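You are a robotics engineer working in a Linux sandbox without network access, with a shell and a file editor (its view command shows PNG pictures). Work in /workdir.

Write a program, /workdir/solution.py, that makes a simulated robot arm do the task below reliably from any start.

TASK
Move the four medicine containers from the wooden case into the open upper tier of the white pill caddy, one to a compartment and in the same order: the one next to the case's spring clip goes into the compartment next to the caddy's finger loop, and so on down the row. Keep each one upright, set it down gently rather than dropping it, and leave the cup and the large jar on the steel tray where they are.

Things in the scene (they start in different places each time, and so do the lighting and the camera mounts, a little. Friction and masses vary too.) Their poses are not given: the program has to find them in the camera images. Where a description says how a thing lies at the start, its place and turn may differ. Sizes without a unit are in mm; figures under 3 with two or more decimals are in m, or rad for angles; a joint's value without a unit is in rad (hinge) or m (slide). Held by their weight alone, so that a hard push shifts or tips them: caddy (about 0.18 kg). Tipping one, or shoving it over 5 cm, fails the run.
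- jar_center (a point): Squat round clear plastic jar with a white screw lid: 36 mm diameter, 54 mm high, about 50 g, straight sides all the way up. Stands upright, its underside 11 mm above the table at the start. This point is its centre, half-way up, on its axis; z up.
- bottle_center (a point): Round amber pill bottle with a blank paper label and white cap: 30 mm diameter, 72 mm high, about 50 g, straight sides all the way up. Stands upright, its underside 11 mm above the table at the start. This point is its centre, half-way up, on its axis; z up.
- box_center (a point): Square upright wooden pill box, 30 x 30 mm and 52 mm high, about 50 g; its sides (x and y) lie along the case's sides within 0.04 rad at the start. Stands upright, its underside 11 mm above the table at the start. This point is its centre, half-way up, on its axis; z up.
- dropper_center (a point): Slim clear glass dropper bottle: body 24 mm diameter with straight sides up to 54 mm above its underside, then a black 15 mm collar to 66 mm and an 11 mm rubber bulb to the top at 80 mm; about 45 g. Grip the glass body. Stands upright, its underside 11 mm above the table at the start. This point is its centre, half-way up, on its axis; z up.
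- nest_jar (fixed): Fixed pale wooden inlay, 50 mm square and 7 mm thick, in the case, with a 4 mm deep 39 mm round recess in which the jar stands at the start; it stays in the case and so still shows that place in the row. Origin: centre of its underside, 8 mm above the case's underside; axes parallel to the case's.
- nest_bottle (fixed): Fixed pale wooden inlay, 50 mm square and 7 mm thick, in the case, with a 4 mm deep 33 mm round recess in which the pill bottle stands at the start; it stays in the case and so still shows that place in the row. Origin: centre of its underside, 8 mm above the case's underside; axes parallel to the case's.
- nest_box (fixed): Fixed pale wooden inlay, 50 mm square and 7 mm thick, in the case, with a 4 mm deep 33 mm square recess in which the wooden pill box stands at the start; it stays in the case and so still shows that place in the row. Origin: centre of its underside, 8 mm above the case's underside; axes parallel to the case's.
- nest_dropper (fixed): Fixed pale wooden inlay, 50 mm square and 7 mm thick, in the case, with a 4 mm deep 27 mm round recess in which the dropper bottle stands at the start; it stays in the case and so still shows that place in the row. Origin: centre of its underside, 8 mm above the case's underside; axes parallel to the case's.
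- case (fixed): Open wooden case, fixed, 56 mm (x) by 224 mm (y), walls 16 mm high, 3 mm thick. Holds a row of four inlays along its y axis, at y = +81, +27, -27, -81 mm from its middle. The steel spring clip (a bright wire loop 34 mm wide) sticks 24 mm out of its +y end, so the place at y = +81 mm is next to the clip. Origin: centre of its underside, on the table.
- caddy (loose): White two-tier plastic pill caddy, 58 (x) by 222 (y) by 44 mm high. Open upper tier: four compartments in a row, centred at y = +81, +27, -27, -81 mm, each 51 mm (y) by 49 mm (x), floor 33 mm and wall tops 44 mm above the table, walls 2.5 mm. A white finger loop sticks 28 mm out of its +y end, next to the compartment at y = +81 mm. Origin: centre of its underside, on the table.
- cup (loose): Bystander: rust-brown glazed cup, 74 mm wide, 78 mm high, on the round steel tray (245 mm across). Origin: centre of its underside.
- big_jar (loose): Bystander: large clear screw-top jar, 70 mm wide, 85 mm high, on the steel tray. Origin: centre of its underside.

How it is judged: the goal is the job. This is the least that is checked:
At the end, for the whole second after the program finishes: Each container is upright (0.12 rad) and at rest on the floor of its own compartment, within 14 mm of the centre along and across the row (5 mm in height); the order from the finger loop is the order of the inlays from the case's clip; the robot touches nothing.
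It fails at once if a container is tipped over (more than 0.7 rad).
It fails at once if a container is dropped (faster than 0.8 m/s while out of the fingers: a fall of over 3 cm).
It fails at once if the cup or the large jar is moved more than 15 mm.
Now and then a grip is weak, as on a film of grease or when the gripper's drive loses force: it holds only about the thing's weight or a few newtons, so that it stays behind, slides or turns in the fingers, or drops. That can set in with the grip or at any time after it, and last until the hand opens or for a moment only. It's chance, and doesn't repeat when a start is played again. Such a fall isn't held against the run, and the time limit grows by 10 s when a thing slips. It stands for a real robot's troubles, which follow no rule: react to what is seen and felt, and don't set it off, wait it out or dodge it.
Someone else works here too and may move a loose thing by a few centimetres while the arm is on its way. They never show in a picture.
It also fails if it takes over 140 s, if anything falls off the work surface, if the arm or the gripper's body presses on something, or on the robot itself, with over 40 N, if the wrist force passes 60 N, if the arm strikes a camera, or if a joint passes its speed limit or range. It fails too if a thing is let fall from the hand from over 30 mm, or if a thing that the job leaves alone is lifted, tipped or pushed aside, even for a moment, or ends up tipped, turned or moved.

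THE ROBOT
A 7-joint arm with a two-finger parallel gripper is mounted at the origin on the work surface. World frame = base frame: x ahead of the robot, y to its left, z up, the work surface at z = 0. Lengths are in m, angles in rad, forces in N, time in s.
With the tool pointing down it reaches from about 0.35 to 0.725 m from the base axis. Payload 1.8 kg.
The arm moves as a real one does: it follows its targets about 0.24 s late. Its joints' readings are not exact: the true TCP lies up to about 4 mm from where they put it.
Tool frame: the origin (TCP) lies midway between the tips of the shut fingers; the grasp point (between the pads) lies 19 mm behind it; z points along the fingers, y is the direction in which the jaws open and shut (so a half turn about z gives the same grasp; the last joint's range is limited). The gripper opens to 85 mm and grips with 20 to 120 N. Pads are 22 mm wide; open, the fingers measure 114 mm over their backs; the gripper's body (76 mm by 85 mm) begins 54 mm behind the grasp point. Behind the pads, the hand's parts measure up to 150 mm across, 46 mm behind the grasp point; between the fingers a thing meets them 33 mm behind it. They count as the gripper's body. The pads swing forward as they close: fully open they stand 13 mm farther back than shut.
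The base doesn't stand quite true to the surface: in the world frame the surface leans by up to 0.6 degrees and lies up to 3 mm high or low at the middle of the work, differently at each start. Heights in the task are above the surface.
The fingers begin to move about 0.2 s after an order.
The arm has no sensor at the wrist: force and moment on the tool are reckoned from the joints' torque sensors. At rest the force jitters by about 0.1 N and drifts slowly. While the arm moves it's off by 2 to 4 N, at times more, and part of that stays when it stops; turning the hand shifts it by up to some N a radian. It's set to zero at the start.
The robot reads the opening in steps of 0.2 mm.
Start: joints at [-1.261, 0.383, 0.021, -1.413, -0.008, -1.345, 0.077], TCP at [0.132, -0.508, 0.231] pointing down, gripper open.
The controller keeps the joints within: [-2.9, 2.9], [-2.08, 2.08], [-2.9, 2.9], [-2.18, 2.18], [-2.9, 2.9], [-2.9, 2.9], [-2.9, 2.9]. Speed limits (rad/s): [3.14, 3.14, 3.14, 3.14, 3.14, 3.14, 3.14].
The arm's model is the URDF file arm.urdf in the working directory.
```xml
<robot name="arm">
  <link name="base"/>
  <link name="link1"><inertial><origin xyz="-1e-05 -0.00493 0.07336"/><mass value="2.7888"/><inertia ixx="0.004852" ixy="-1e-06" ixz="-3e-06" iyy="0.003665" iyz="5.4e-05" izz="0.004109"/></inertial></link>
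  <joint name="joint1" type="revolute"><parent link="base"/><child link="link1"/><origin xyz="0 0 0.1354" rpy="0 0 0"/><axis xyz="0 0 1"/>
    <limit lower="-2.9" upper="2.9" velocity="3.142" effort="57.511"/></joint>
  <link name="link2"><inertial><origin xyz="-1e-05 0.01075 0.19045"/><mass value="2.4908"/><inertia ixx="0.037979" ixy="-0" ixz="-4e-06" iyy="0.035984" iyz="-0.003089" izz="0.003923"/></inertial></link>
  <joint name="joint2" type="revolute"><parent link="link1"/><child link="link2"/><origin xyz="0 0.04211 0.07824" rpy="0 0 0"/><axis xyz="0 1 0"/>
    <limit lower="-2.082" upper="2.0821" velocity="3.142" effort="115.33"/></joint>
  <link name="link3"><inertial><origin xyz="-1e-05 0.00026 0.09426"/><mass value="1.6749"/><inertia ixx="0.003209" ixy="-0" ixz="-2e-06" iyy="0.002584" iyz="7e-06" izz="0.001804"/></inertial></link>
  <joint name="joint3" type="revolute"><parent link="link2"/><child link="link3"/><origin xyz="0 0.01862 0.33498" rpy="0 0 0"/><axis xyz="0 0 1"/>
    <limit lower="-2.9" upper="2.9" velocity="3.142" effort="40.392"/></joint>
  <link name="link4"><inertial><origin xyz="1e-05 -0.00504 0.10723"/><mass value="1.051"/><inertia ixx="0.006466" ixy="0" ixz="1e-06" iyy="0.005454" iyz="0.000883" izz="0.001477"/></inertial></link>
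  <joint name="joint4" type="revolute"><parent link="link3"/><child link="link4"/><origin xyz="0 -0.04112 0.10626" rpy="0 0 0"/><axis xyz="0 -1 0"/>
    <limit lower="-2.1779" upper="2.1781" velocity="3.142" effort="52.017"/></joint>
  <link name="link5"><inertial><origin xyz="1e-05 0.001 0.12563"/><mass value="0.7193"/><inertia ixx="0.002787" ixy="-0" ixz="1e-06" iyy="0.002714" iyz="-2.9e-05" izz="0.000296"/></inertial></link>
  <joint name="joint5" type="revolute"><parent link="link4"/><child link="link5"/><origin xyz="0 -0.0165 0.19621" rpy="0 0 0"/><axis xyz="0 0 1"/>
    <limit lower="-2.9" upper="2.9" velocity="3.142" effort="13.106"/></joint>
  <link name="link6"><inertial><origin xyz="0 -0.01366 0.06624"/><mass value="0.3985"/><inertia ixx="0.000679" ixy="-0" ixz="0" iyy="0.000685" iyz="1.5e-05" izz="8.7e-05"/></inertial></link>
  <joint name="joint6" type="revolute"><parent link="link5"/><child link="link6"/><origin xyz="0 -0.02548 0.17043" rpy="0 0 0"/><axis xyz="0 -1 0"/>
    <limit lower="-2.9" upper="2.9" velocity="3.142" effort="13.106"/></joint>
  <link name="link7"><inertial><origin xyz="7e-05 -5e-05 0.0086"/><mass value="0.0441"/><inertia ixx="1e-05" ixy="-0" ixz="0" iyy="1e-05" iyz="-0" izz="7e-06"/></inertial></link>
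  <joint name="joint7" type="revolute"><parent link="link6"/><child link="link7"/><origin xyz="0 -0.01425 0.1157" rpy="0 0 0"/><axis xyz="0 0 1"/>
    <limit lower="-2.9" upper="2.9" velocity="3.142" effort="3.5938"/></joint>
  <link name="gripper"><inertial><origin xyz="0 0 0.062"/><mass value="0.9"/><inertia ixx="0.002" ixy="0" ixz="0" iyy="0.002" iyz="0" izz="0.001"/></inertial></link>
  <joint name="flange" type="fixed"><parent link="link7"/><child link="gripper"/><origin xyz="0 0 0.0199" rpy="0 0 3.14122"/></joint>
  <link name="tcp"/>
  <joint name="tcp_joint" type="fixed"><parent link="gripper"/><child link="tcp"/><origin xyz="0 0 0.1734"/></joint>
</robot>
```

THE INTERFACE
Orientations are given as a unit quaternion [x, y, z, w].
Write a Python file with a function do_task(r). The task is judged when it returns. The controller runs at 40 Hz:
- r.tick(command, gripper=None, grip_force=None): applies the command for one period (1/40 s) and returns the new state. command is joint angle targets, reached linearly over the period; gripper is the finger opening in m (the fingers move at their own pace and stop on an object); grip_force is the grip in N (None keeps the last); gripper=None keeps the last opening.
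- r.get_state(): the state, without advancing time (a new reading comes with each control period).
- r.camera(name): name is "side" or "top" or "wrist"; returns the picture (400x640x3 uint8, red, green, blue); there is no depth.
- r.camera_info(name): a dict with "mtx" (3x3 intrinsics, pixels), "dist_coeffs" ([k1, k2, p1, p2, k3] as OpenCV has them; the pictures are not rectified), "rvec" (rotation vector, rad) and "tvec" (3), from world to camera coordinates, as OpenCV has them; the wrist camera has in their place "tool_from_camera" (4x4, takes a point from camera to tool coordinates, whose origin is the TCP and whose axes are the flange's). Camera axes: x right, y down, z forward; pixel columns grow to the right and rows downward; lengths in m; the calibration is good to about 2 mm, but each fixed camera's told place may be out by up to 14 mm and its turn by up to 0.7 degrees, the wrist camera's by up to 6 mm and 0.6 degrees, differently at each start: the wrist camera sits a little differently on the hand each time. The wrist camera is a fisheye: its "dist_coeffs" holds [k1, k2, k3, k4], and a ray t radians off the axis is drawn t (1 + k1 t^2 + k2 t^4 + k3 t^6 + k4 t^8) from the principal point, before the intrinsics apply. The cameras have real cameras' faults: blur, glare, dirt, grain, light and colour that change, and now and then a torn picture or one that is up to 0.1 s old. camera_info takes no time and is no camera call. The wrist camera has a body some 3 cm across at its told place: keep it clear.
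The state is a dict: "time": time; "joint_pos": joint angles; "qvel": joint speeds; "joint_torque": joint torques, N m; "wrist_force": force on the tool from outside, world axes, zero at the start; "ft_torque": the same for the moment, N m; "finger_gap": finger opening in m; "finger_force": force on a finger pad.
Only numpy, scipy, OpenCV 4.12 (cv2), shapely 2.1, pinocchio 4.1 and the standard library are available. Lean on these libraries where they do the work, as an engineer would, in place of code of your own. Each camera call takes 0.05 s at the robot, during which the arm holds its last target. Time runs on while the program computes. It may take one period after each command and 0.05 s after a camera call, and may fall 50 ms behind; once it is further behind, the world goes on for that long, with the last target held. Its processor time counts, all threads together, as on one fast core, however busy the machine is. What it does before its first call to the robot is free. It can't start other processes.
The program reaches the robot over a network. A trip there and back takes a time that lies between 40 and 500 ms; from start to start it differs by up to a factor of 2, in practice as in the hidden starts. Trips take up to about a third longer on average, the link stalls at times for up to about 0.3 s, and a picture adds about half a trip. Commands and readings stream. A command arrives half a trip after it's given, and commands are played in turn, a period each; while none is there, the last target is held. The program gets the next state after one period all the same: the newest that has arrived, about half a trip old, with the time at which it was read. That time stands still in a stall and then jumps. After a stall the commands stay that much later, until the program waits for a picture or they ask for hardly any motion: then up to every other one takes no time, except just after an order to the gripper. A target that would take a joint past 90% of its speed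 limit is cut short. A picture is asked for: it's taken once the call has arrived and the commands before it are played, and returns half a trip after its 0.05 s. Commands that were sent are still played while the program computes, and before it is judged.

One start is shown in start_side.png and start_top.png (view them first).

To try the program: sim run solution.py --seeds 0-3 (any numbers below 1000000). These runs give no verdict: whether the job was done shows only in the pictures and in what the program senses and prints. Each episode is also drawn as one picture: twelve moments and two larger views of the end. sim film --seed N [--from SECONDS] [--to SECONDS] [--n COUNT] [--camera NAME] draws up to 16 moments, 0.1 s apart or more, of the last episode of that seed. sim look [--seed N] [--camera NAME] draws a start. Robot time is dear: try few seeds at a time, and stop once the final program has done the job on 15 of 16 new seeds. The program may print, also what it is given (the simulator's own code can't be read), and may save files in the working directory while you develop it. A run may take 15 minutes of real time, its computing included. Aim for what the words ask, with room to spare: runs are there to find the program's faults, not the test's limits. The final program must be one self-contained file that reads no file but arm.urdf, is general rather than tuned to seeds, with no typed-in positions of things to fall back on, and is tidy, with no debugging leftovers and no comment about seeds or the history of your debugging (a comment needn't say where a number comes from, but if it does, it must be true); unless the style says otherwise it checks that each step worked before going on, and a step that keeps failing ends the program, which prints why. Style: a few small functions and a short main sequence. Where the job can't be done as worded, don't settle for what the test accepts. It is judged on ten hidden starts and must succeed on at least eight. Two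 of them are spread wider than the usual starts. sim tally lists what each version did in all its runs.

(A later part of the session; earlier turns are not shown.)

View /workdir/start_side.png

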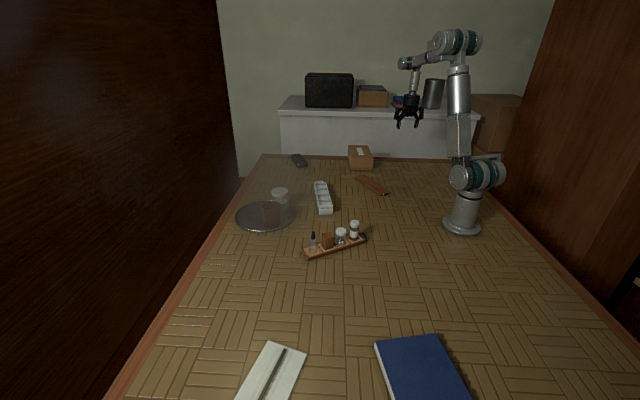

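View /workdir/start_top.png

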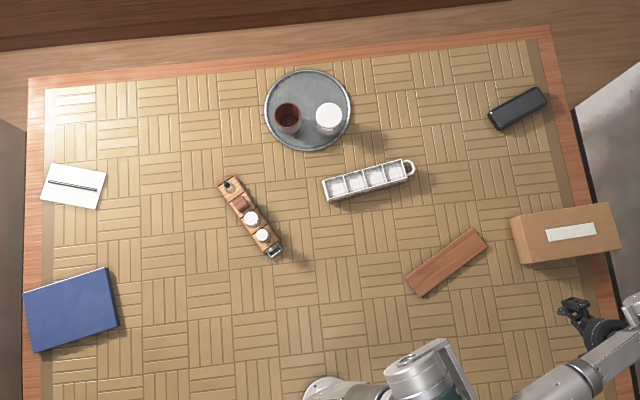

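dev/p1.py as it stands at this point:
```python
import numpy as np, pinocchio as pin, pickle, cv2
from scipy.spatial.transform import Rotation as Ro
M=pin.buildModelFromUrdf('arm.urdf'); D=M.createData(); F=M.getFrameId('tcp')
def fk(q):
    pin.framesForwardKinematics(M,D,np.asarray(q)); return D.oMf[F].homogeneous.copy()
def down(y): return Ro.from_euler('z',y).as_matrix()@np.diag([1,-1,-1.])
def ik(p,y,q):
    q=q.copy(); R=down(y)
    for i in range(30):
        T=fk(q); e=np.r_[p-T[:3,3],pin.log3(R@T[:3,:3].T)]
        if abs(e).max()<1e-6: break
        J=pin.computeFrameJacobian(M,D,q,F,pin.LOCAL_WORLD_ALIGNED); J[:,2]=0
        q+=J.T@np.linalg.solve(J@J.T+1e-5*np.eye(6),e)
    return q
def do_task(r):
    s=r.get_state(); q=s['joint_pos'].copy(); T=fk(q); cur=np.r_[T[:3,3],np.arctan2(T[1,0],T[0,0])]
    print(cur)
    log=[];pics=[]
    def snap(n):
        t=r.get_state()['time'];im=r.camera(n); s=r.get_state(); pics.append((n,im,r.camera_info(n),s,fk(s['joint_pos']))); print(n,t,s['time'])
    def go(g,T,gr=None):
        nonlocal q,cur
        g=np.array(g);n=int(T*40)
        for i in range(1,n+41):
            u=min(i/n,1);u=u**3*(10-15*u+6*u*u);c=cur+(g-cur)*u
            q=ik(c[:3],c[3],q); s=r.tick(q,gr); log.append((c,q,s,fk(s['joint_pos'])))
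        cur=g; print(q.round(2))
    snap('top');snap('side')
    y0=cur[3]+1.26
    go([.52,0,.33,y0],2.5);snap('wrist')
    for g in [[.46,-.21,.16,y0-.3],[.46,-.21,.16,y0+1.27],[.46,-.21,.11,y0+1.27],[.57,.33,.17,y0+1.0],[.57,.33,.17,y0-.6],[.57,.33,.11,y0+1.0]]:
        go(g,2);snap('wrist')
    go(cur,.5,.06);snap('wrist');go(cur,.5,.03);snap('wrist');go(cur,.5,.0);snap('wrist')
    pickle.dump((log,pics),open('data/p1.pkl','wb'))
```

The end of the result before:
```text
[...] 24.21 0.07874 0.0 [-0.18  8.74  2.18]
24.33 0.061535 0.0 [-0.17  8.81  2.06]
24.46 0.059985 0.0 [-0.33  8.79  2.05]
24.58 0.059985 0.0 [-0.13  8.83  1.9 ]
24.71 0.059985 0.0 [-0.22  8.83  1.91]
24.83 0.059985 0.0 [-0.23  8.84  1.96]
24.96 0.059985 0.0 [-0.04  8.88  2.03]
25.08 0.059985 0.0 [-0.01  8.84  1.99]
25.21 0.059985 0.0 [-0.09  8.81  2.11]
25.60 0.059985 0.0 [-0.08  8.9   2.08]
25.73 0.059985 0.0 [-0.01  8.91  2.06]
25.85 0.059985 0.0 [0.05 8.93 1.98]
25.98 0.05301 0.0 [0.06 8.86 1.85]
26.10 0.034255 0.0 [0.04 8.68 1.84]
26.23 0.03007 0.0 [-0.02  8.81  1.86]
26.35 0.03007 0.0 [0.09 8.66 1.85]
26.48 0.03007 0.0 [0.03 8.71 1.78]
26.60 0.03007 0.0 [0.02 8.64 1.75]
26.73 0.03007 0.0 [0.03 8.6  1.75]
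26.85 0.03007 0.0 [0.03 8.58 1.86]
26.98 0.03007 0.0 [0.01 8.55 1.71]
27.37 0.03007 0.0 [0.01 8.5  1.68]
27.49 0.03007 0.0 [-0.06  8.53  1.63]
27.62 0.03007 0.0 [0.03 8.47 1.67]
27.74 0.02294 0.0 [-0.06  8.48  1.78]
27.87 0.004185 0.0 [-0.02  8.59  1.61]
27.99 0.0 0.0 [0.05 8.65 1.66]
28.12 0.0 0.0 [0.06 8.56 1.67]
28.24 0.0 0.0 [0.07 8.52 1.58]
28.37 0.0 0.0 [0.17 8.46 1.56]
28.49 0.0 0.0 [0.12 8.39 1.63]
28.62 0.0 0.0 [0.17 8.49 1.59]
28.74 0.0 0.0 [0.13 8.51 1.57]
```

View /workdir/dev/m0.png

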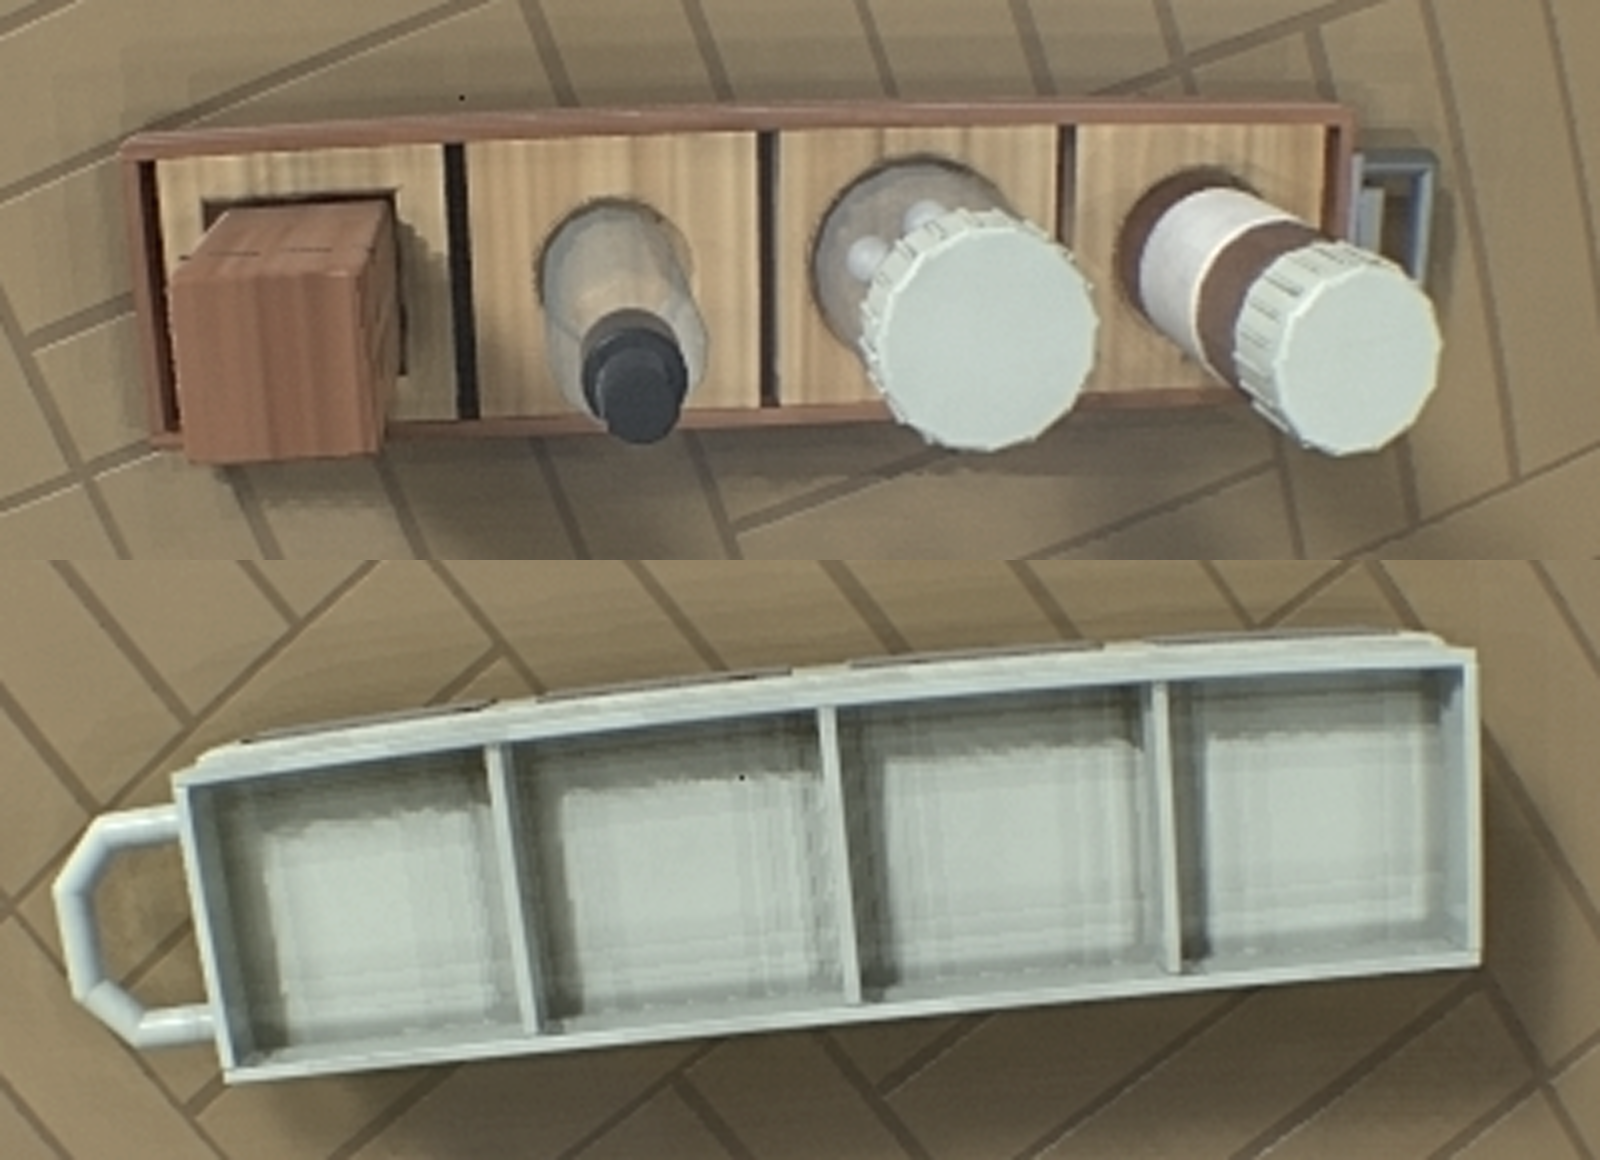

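```bash
cd /workdir; for s in $(seq 26 73); do p=$(sim look --seed $s --camera top | awk '{print $2}'); mv $p data/look_top_$s.png; done
cat > dev/top.py <<'E'
import numpy as np, cv2, pickle, time, sys
from scipy.spatial.transform import Rotation as Ro
info=pickle.load(open('data/p1.pkl','rb'))[1][0][2]
SL=[.081,.027,-.027,-.081]
def rect(cy,w,l,z,sign,step=.002):
    out=[]
    for s in(-1,1):
        out+=[(s*w/2,cy+t,z,s*sign,0,0) for t in np.arange(-l/2+step,l/2-step/2,step)]
        out+=[(t,cy+s*l/2,z,0,s*sign,0) for t in np.arange(-w/2+step,w/2-step/2,step)]
    return np.array(out)
CAD=np.vstack([rect(y,.049,.0515,.044,-1) for y in SL]+[rect(0,.054,.2185,.044,1)]*2)
CASE=np.vstack([rect(y,.05,.05,.015,1) for y in SL]+[rect(0,.056,.224,.016,-1)])
def search(im,E,z,ch,res=.002):
    xs=np.arange(.2,.9,res);ys=np.arange(-.6,.6,res)
    X,Y=np.meshgrid(xs,ys);P=np.stack([X,Y,X*0+z],-1)
    uv=cv2.projectPoints(P.reshape(-1,3),info['rvec'],info['tvec'],info['mtx'],info['dist_coeffs'])[0].reshape(*X.shape,2).astype('f4')
    o=cv2.remap(im,uv,None,cv2.INTER_CUBIC)
    g=np.log(cv2.GaussianBlur(o.astype('f4'),(0,0),.7)@np.float32(ch)+10)
    G=np.dstack([cv2.Sobel(g,-1,1,0,ksize=1),cv2.Sobel(g,-1,0,1,ksize=1)])
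    m=np.linalg.norm(G,axis=2,keepdims=True); G=G/(m+3*np.median(m))
    n=int(.12/res); best=None
    S=[]
    A=np.radians(np.arange(0,180,2))
    for a in A:
        R=Ro.from_euler('z',a).as_matrix()[:2,:2]
        p=np.rint(E[:,:2]@R.T/res).astype(int)+n
        T=np.zeros((2*n+1,2*n+1,2),'f4'); np.add.at(T,(p[:,1],p[:,0]),E[:,3:5]@R.T/len(E))
        S.append(cv2.matchTemplate(G,T,cv2.TM_CCORR))
    S=np.array(S);B=S.max(0);out=[]
    for k in range(2):
        i,j=np.unravel_index(B.argmax(),B.shape); out.append((xs[j+n],ys[i+n],A[S[:,i,j].argmax()],B[i,j])); cv2.circle(B,(int(j),int(i)),35,0,-1)
    return out
tiles=[]
for s in range(2,74):
    im=cv2.imread(f'data/look_top_{s}.png')[...,::-1].copy();t=time.process_time()
    a=search(im,CAD,.044,[0,0,1]);b=search(im,CASE,.015,[0,1,0])
    print(s,'%.2f %.2f | %.2f %.2f'%(a[0][3],a[1][3],b[0][3],b[1][3]),round(time.process_time()-t,1))
    for o,z,c in((a,.044,(0,0,255)),(b,.015,(255,0,0))):
        x,y,an,_=o[0];P=np.array([[u,v,z] for u,v in[(-.04,-.125),(.04,-.125),(.04,.125),(-.04,.125)]])@Ro.from_euler('z',an).as_matrix().T+[x,y,0]
        cv2.polylines(im,[cv2.projectPoints(P,info['rvec'],info['tvec'],info['mtx'],info['dist_coeffs'])[0].astype('i4')],True,c,1)
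    cv2.putText(im,str(s),(125,90),0,.8,(0,0,0),2)
    tiles.append(cv2.resize(im[60:310,120:520,::-1],None,fx=.6,fy=.6,interpolation=cv2.INTER_AREA))
cv2.imwrite('dev/m0.png',np.vstack([np.hstack(tiles[i*8:i*8+8]) for i in range(9)]))
E
python3 dev/top.py | column -c 200
```

View /workdir/dev/m0.png

```text
bash: column: command not found
Exception ignored on flushing sys.stdout:
BrokenPipeError: [Errno 32] Broken pipe
```

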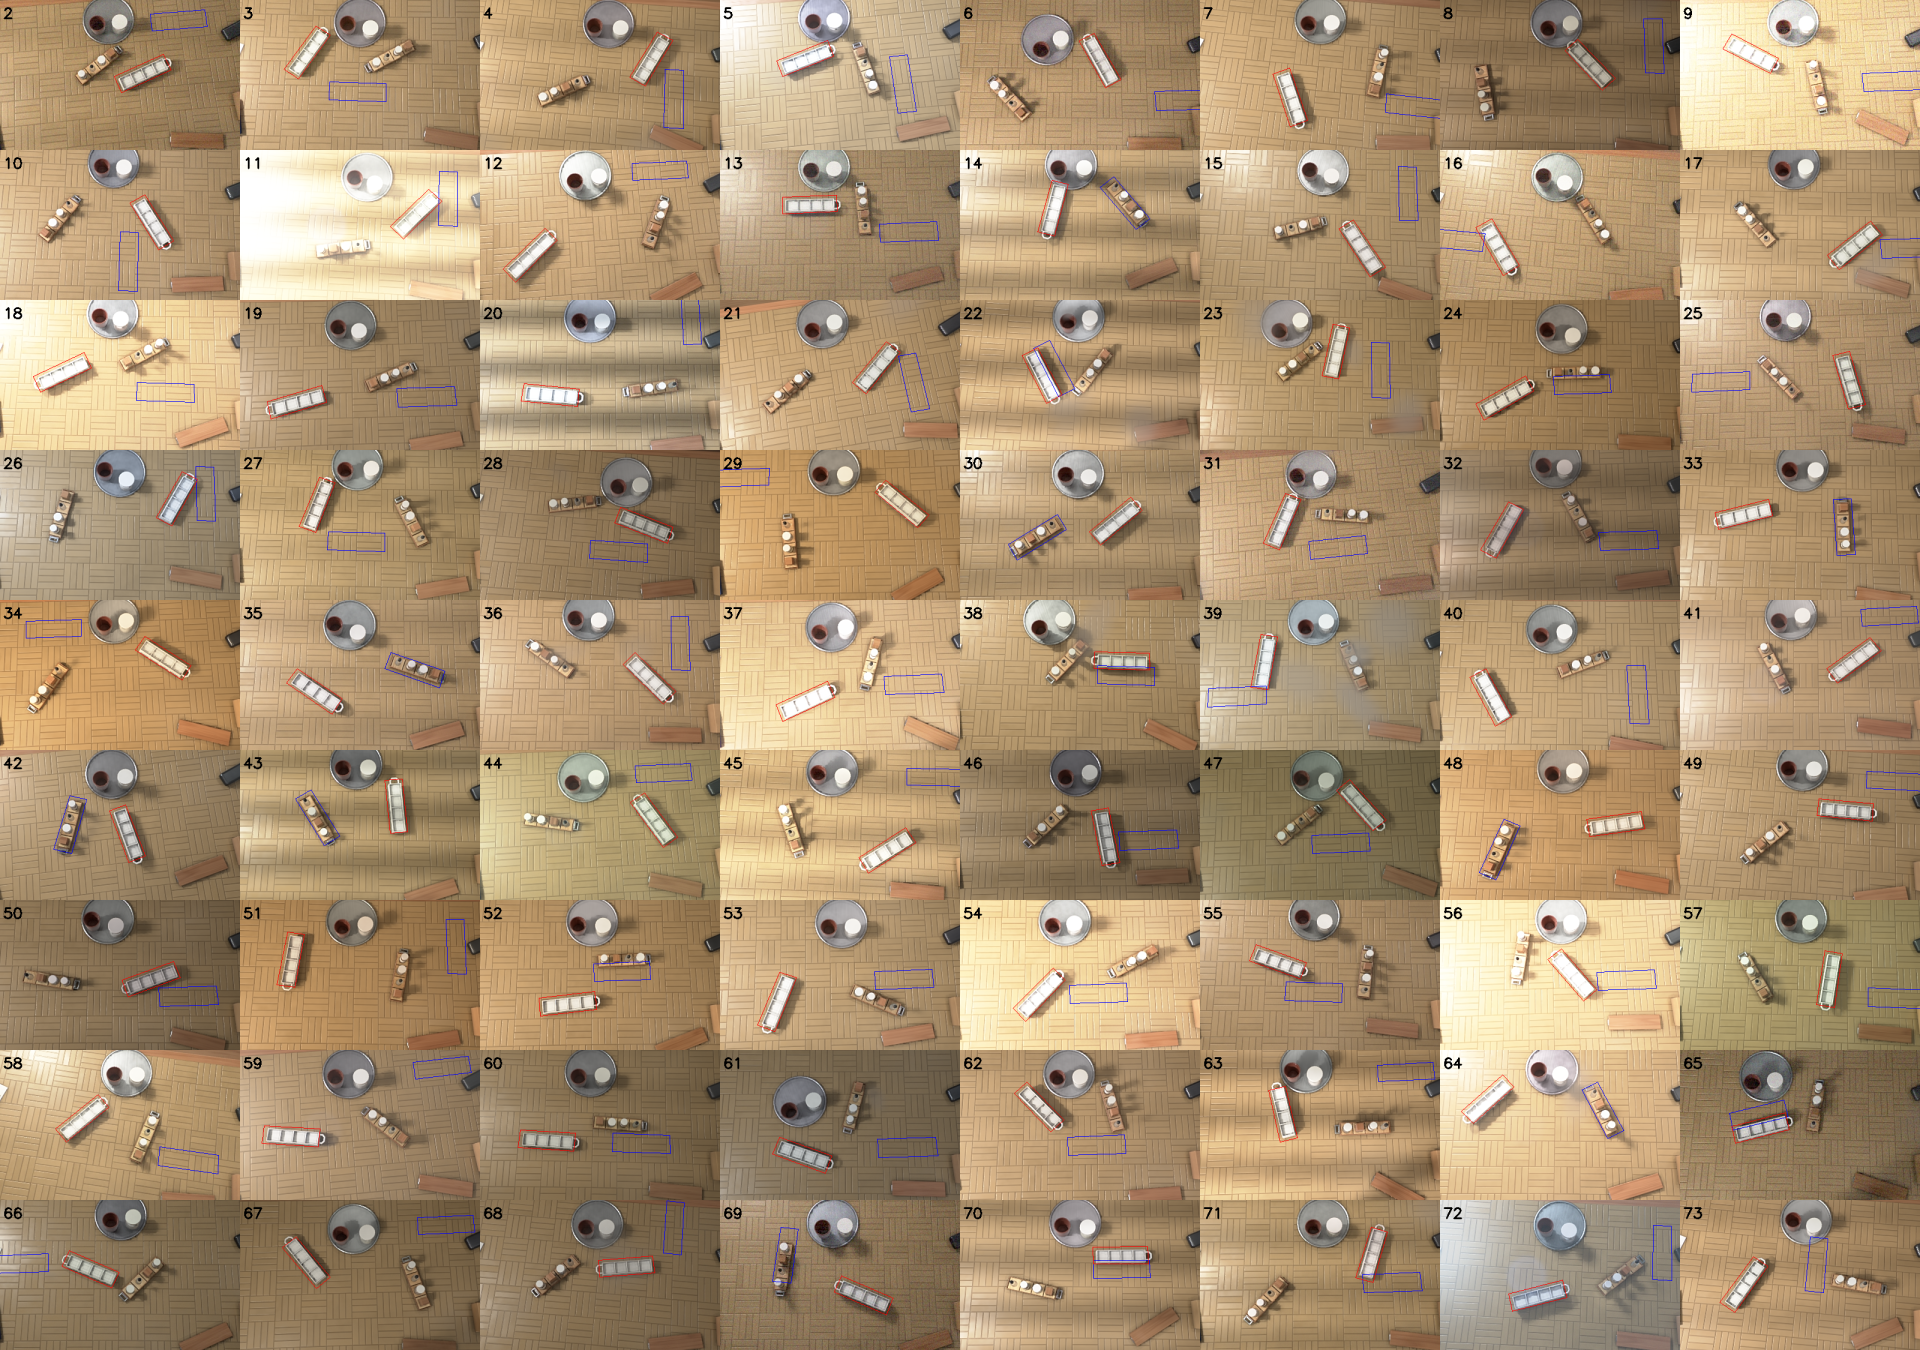

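```bash
cd /workdir; cat > dev/top2.py <<'E'
exec(open('dev/top.py').read().split('tiles=[]')[0])
def strip(im,cad,res=.004):
    xs=np.arange(.15,.95,res);ys=np.arange(-.65,.65,res)
    X,Y=np.meshgrid(xs,ys);P=np.stack([X,Y,X*0+.03],-1)
    uv=cv2.projectPoints(P.reshape(-1,3),info['rvec'],info['tvec'],info['mtx'],info['dist_coeffs'])[0].reshape(*X.shape,2).astype('f4')
    g=np.log(cv2.GaussianBlur(im.astype('f4'),(0,0),1)+10)
    m=cv2.morphologyEx(g,cv2.MORPH_GRADIENT,np.ones((5,5))).mean(2)
    G=cv2.remap(m,uv,None,cv2.INTER_LINEAR)
    c=(P-[cad[0],cad[1],0])@Ro.from_euler('z',cad[2]).as_matrix()
    G[(abs(c[...,0])<.045)&(abs(c[...,1])<.13)]=np.median(G)
    G=np.sqrt(G)
    n=int(.13/res);A=np.radians(np.arange(0,180,4));S=[]
    u,v=np.meshgrid(*[np.arange(-n,n+1)*res]*2)
    for a in A:
        x=abs(u*np.cos(a)+v*np.sin(a));y=abs(-u*np.sin(a)+v*np.cos(a))
        i=(x<.03)&(y<.118);o=(x>.04)&(x<.06)&(y<.118)
        S.append(cv2.matchTemplate(G,(i/i.sum()-.5*o/o.sum()).astype('f4'),cv2.TM_CCORR)-.5*np.median(G))
    S=np.array(S);B=S.max(0);out=[]
    rr=np.hypot(X,Y)[n:-n,n:-n];B[(rr<.33)|(rr>.75)]=0
    for k in range(2):
        i,j=np.unravel_index(B.argmax(),B.shape); out.append((xs[j+n],ys[i+n],A[S[:,i,j].argmax()],B[i,j])); cv2.circle(B,(int(j),int(i)),25,0,-1)
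    return out
tiles=[]
for s in range(2,74):
    im=cv2.imread(f'data/look_top_{s}.png')[...,::-1].copy();t=time.process_time()
    a=search(im,CAD,.044,[0,0,1]);b=strip(im,a[0])
    print(s,'%.2f %.2f | %.2f %.2f r=%.2f %.2f'%(a[0][3],a[1][3],b[0][3],b[1][3],np.hypot(*a[0][:2]),np.hypot(*b[0][:2])),round(time.process_time()-t,1),end='\n' if s%3==1 else '     ')
    for o,z,c in((a[0],.044,(0,0,255)),(b[0],.015,(255,0,0)),(b[1],.015,(0,160,0))):
        x,y,an,_=o;P=np.array([[u,v,z] for u,v in[(-.04,-.125),(.04,-.125),(.04,.125),(-.04,.125)]])@Ro.from_euler('z',an).as_matrix().T+[x,y,0]
        cv2.polylines(im,[cv2.projectPoints(P,info['rvec'],info['tvec'],info['mtx'],info['dist_coeffs'])[0].astype('i4')],True,c,2)
    cv2.putText(im,str(s),(125,90),0,.8,(0,0,0),2)
    tiles.append(cv2.resize(im[60:310,120:520],None,fx=.6,fy=.6,interpolation=cv2.INTER_AREA)[...,::-1])
cv2.imwrite('dev/m0.png',np.vstack([np.hstack(tiles[i*8:i*8+8]) for i in range(9)]))
E
python3 dev/top2.py
```

View /workdir/dev/m0.png

```text
2 0.21 0.21 | 0.33 0.27 r=0.81 0.57 1.5     3 0.28 0.27 | 0.31 0.26 r=0.44 0.61 1.6     4 0.29 0.29 | 0.31 0.26 r=0.52 0.48 1.5
5 0.30 0.29 | 0.29 0.28 r=0.55 0.54 1.5     6 0.24 0.23 | 0.31 0.23 r=0.60 0.53 1.5     7 0.29 0.28 | 0.28 0.25 r=0.55 0.60 1.5
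8 0.31 0.30 | 0.32 0.25 r=0.77 0.56 1.5     9 0.30 0.30 | 0.26 0.25 r=0.63 0.46 1.5     10 0.30 0.30 | 0.31 0.22 r=0.36 0.61 1.4
11 0.35 0.33 | 0.23 0.19 r=0.74 0.41 1.6     12 0.35 0.31 | 0.29 0.26 r=0.81 0.59 1.6     13 0.25 0.25 | 0.27 0.24 r=0.57 0.61 1.6
14 0.29 0.26 | 0.25 0.24 r=0.65 0.59 1.6     15 0.29 0.28 | 0.30 0.22 r=0.77 0.52 1.6     16 0.24 0.23 | 0.31 0.23 r=0.65 0.56 1.8
17 0.27 0.26 | 0.30 0.26 r=0.62 0.57 1.7     18 0.31 0.30 | 0.31 0.28 r=0.48 0.54 1.7     19 0.42 0.39 | 0.31 0.24 r=0.50 0.53 1.7
20 0.30 0.29 | 0.28 0.24 r=0.88 0.50 1.7     21 0.26 0.26 | 0.37 0.26 r=0.58 0.50 1.7     22 0.24 0.24 | 0.29 0.23 r=0.56 0.53 1.7
23 0.31 0.30 | 0.32 0.24 r=0.60 0.59 1.7     24 0.30 0.29 | 0.35 0.30 r=0.48 0.46 1.6     25 0.36 0.34 | 0.32 0.23 r=0.61 0.52 1.5
26 0.29 0.29 | 0.30 0.24 r=0.76 0.63 1.5     27 0.32 0.32 | 0.31 0.28 r=0.45 0.75 1.5     28 0.31 0.30 | 0.32 0.26 r=0.41 0.63 1.5
29 0.37 0.37 | 0.29 0.24 r=0.87 0.51 1.5     30 0.33 0.27 | 0.26 0.24 r=0.51 0.75 1.6     31 0.23 0.22 | 0.33 0.29 r=0.42 0.57 1.6
32 0.37 0.33 | 0.26 0.23 r=0.53 0.58 1.5     33 0.32 0.26 | 0.22 0.21 r=0.54 0.62 1.7     34 0.44 0.44 | 0.35 0.25 r=0.80 0.57 1.7
35 0.31 0.22 | 0.28 0.24 r=0.59 0.45 1.6     36 0.30 0.29 | 0.28 0.23 r=0.75 0.65 1.6     37 0.43 0.42 | 0.25 0.21 r=0.57 0.57 1.6
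38 0.29 0.28 | 0.27 0.24 r=0.55 0.57 1.6     39 0.39 0.34 | 0.26 0.25 r=0.56 0.61 1.5     40 0.31 0.30 | 0.33 0.32 r=0.54 0.58 1.6
41 0.28 0.28 | 0.26 0.24 r=0.88 0.56 1.6     42 0.27 0.24 | 0.29 0.20 r=0.57 0.46 1.6     43 0.25 0.24 | 0.21 0.20 r=0.59 0.65 1.5
44 0.41 0.39 | 0.31 0.22 r=0.81 0.58 1.6     45 0.26 0.26 | 0.26 0.25 r=0.85 0.54 1.5     46 0.33 0.33 | 0.33 0.30 r=0.53 0.54 1.5
47 0.36 0.34 | 0.31 0.25 r=0.44 0.53 1.5     48 0.30 0.24 | 0.22 0.21 r=0.50 0.75 1.6     49 0.28 0.27 | 0.34 0.27 r=0.83 0.47 1.6
50 0.24 0.23 | 0.33 0.27 r=0.51 0.57 1.6     51 0.33 0.33 | 0.29 0.25 r=0.77 0.55 1.7     52 0.35 0.32 | 0.27 0.26 r=0.54 0.61 1.6
53 0.39 0.38 | 0.32 0.26 r=0.57 0.44 1.7     54 0.34 0.32 | 0.30 0.29 r=0.44 0.43 1.5     55 0.29 0.29 | 0.29 0.28 r=0.44 0.59 1.7
56 0.41 0.41 | 0.29 0.27 r=0.57 0.72 1.8     57 0.26 0.25 | 0.31 0.25 r=0.58 0.56 1.8     58 0.31 0.30 | 0.31 0.29 r=0.46 0.48 1.7
59 0.24 0.24 | 0.27 0.25 r=0.86 0.53 1.8     60 0.32 0.32 | 0.34 0.27 r=0.47 0.53 1.7     61 0.32 0.32 | 0.29 0.29 r=0.50 0.59 1.5
62 0.36 0.36 | 0.31 0.27 r=0.43 0.61 1.5     63 0.35 0.33 | 0.28 0.26 r=0.85 0.54 1.7     64 0.25 0.23 | 0.26 0.23 r=0.61 0.67 1.6
65 0.18 0.15 | 0.29 0.25 r=0.60 0.62 1.5     66 0.27 0.26 | 0.31 0.25 r=0.73 0.50 1.5     67 0.41 0.39 | 0.29 0.28 r=0.84 0.66 1.4
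68 0.26 0.26 | 0.32 0.23 r=0.81 0.55 1.4     69 0.20 0.20 | 0.27 0.24 r=0.66 0.72 1.6     70 0.36 0.31 | 0.34 0.21 r=0.57 0.51 1.4
71 0.33 0.31 | 0.33 0.25 r=0.57 0.47 1.5     72 0.28 0.27 | 0.26 0.24 r=0.76 0.43 1.5     73 0.32 0.32 | 0.32 0.28 r=0.57 0.51 1.5
```

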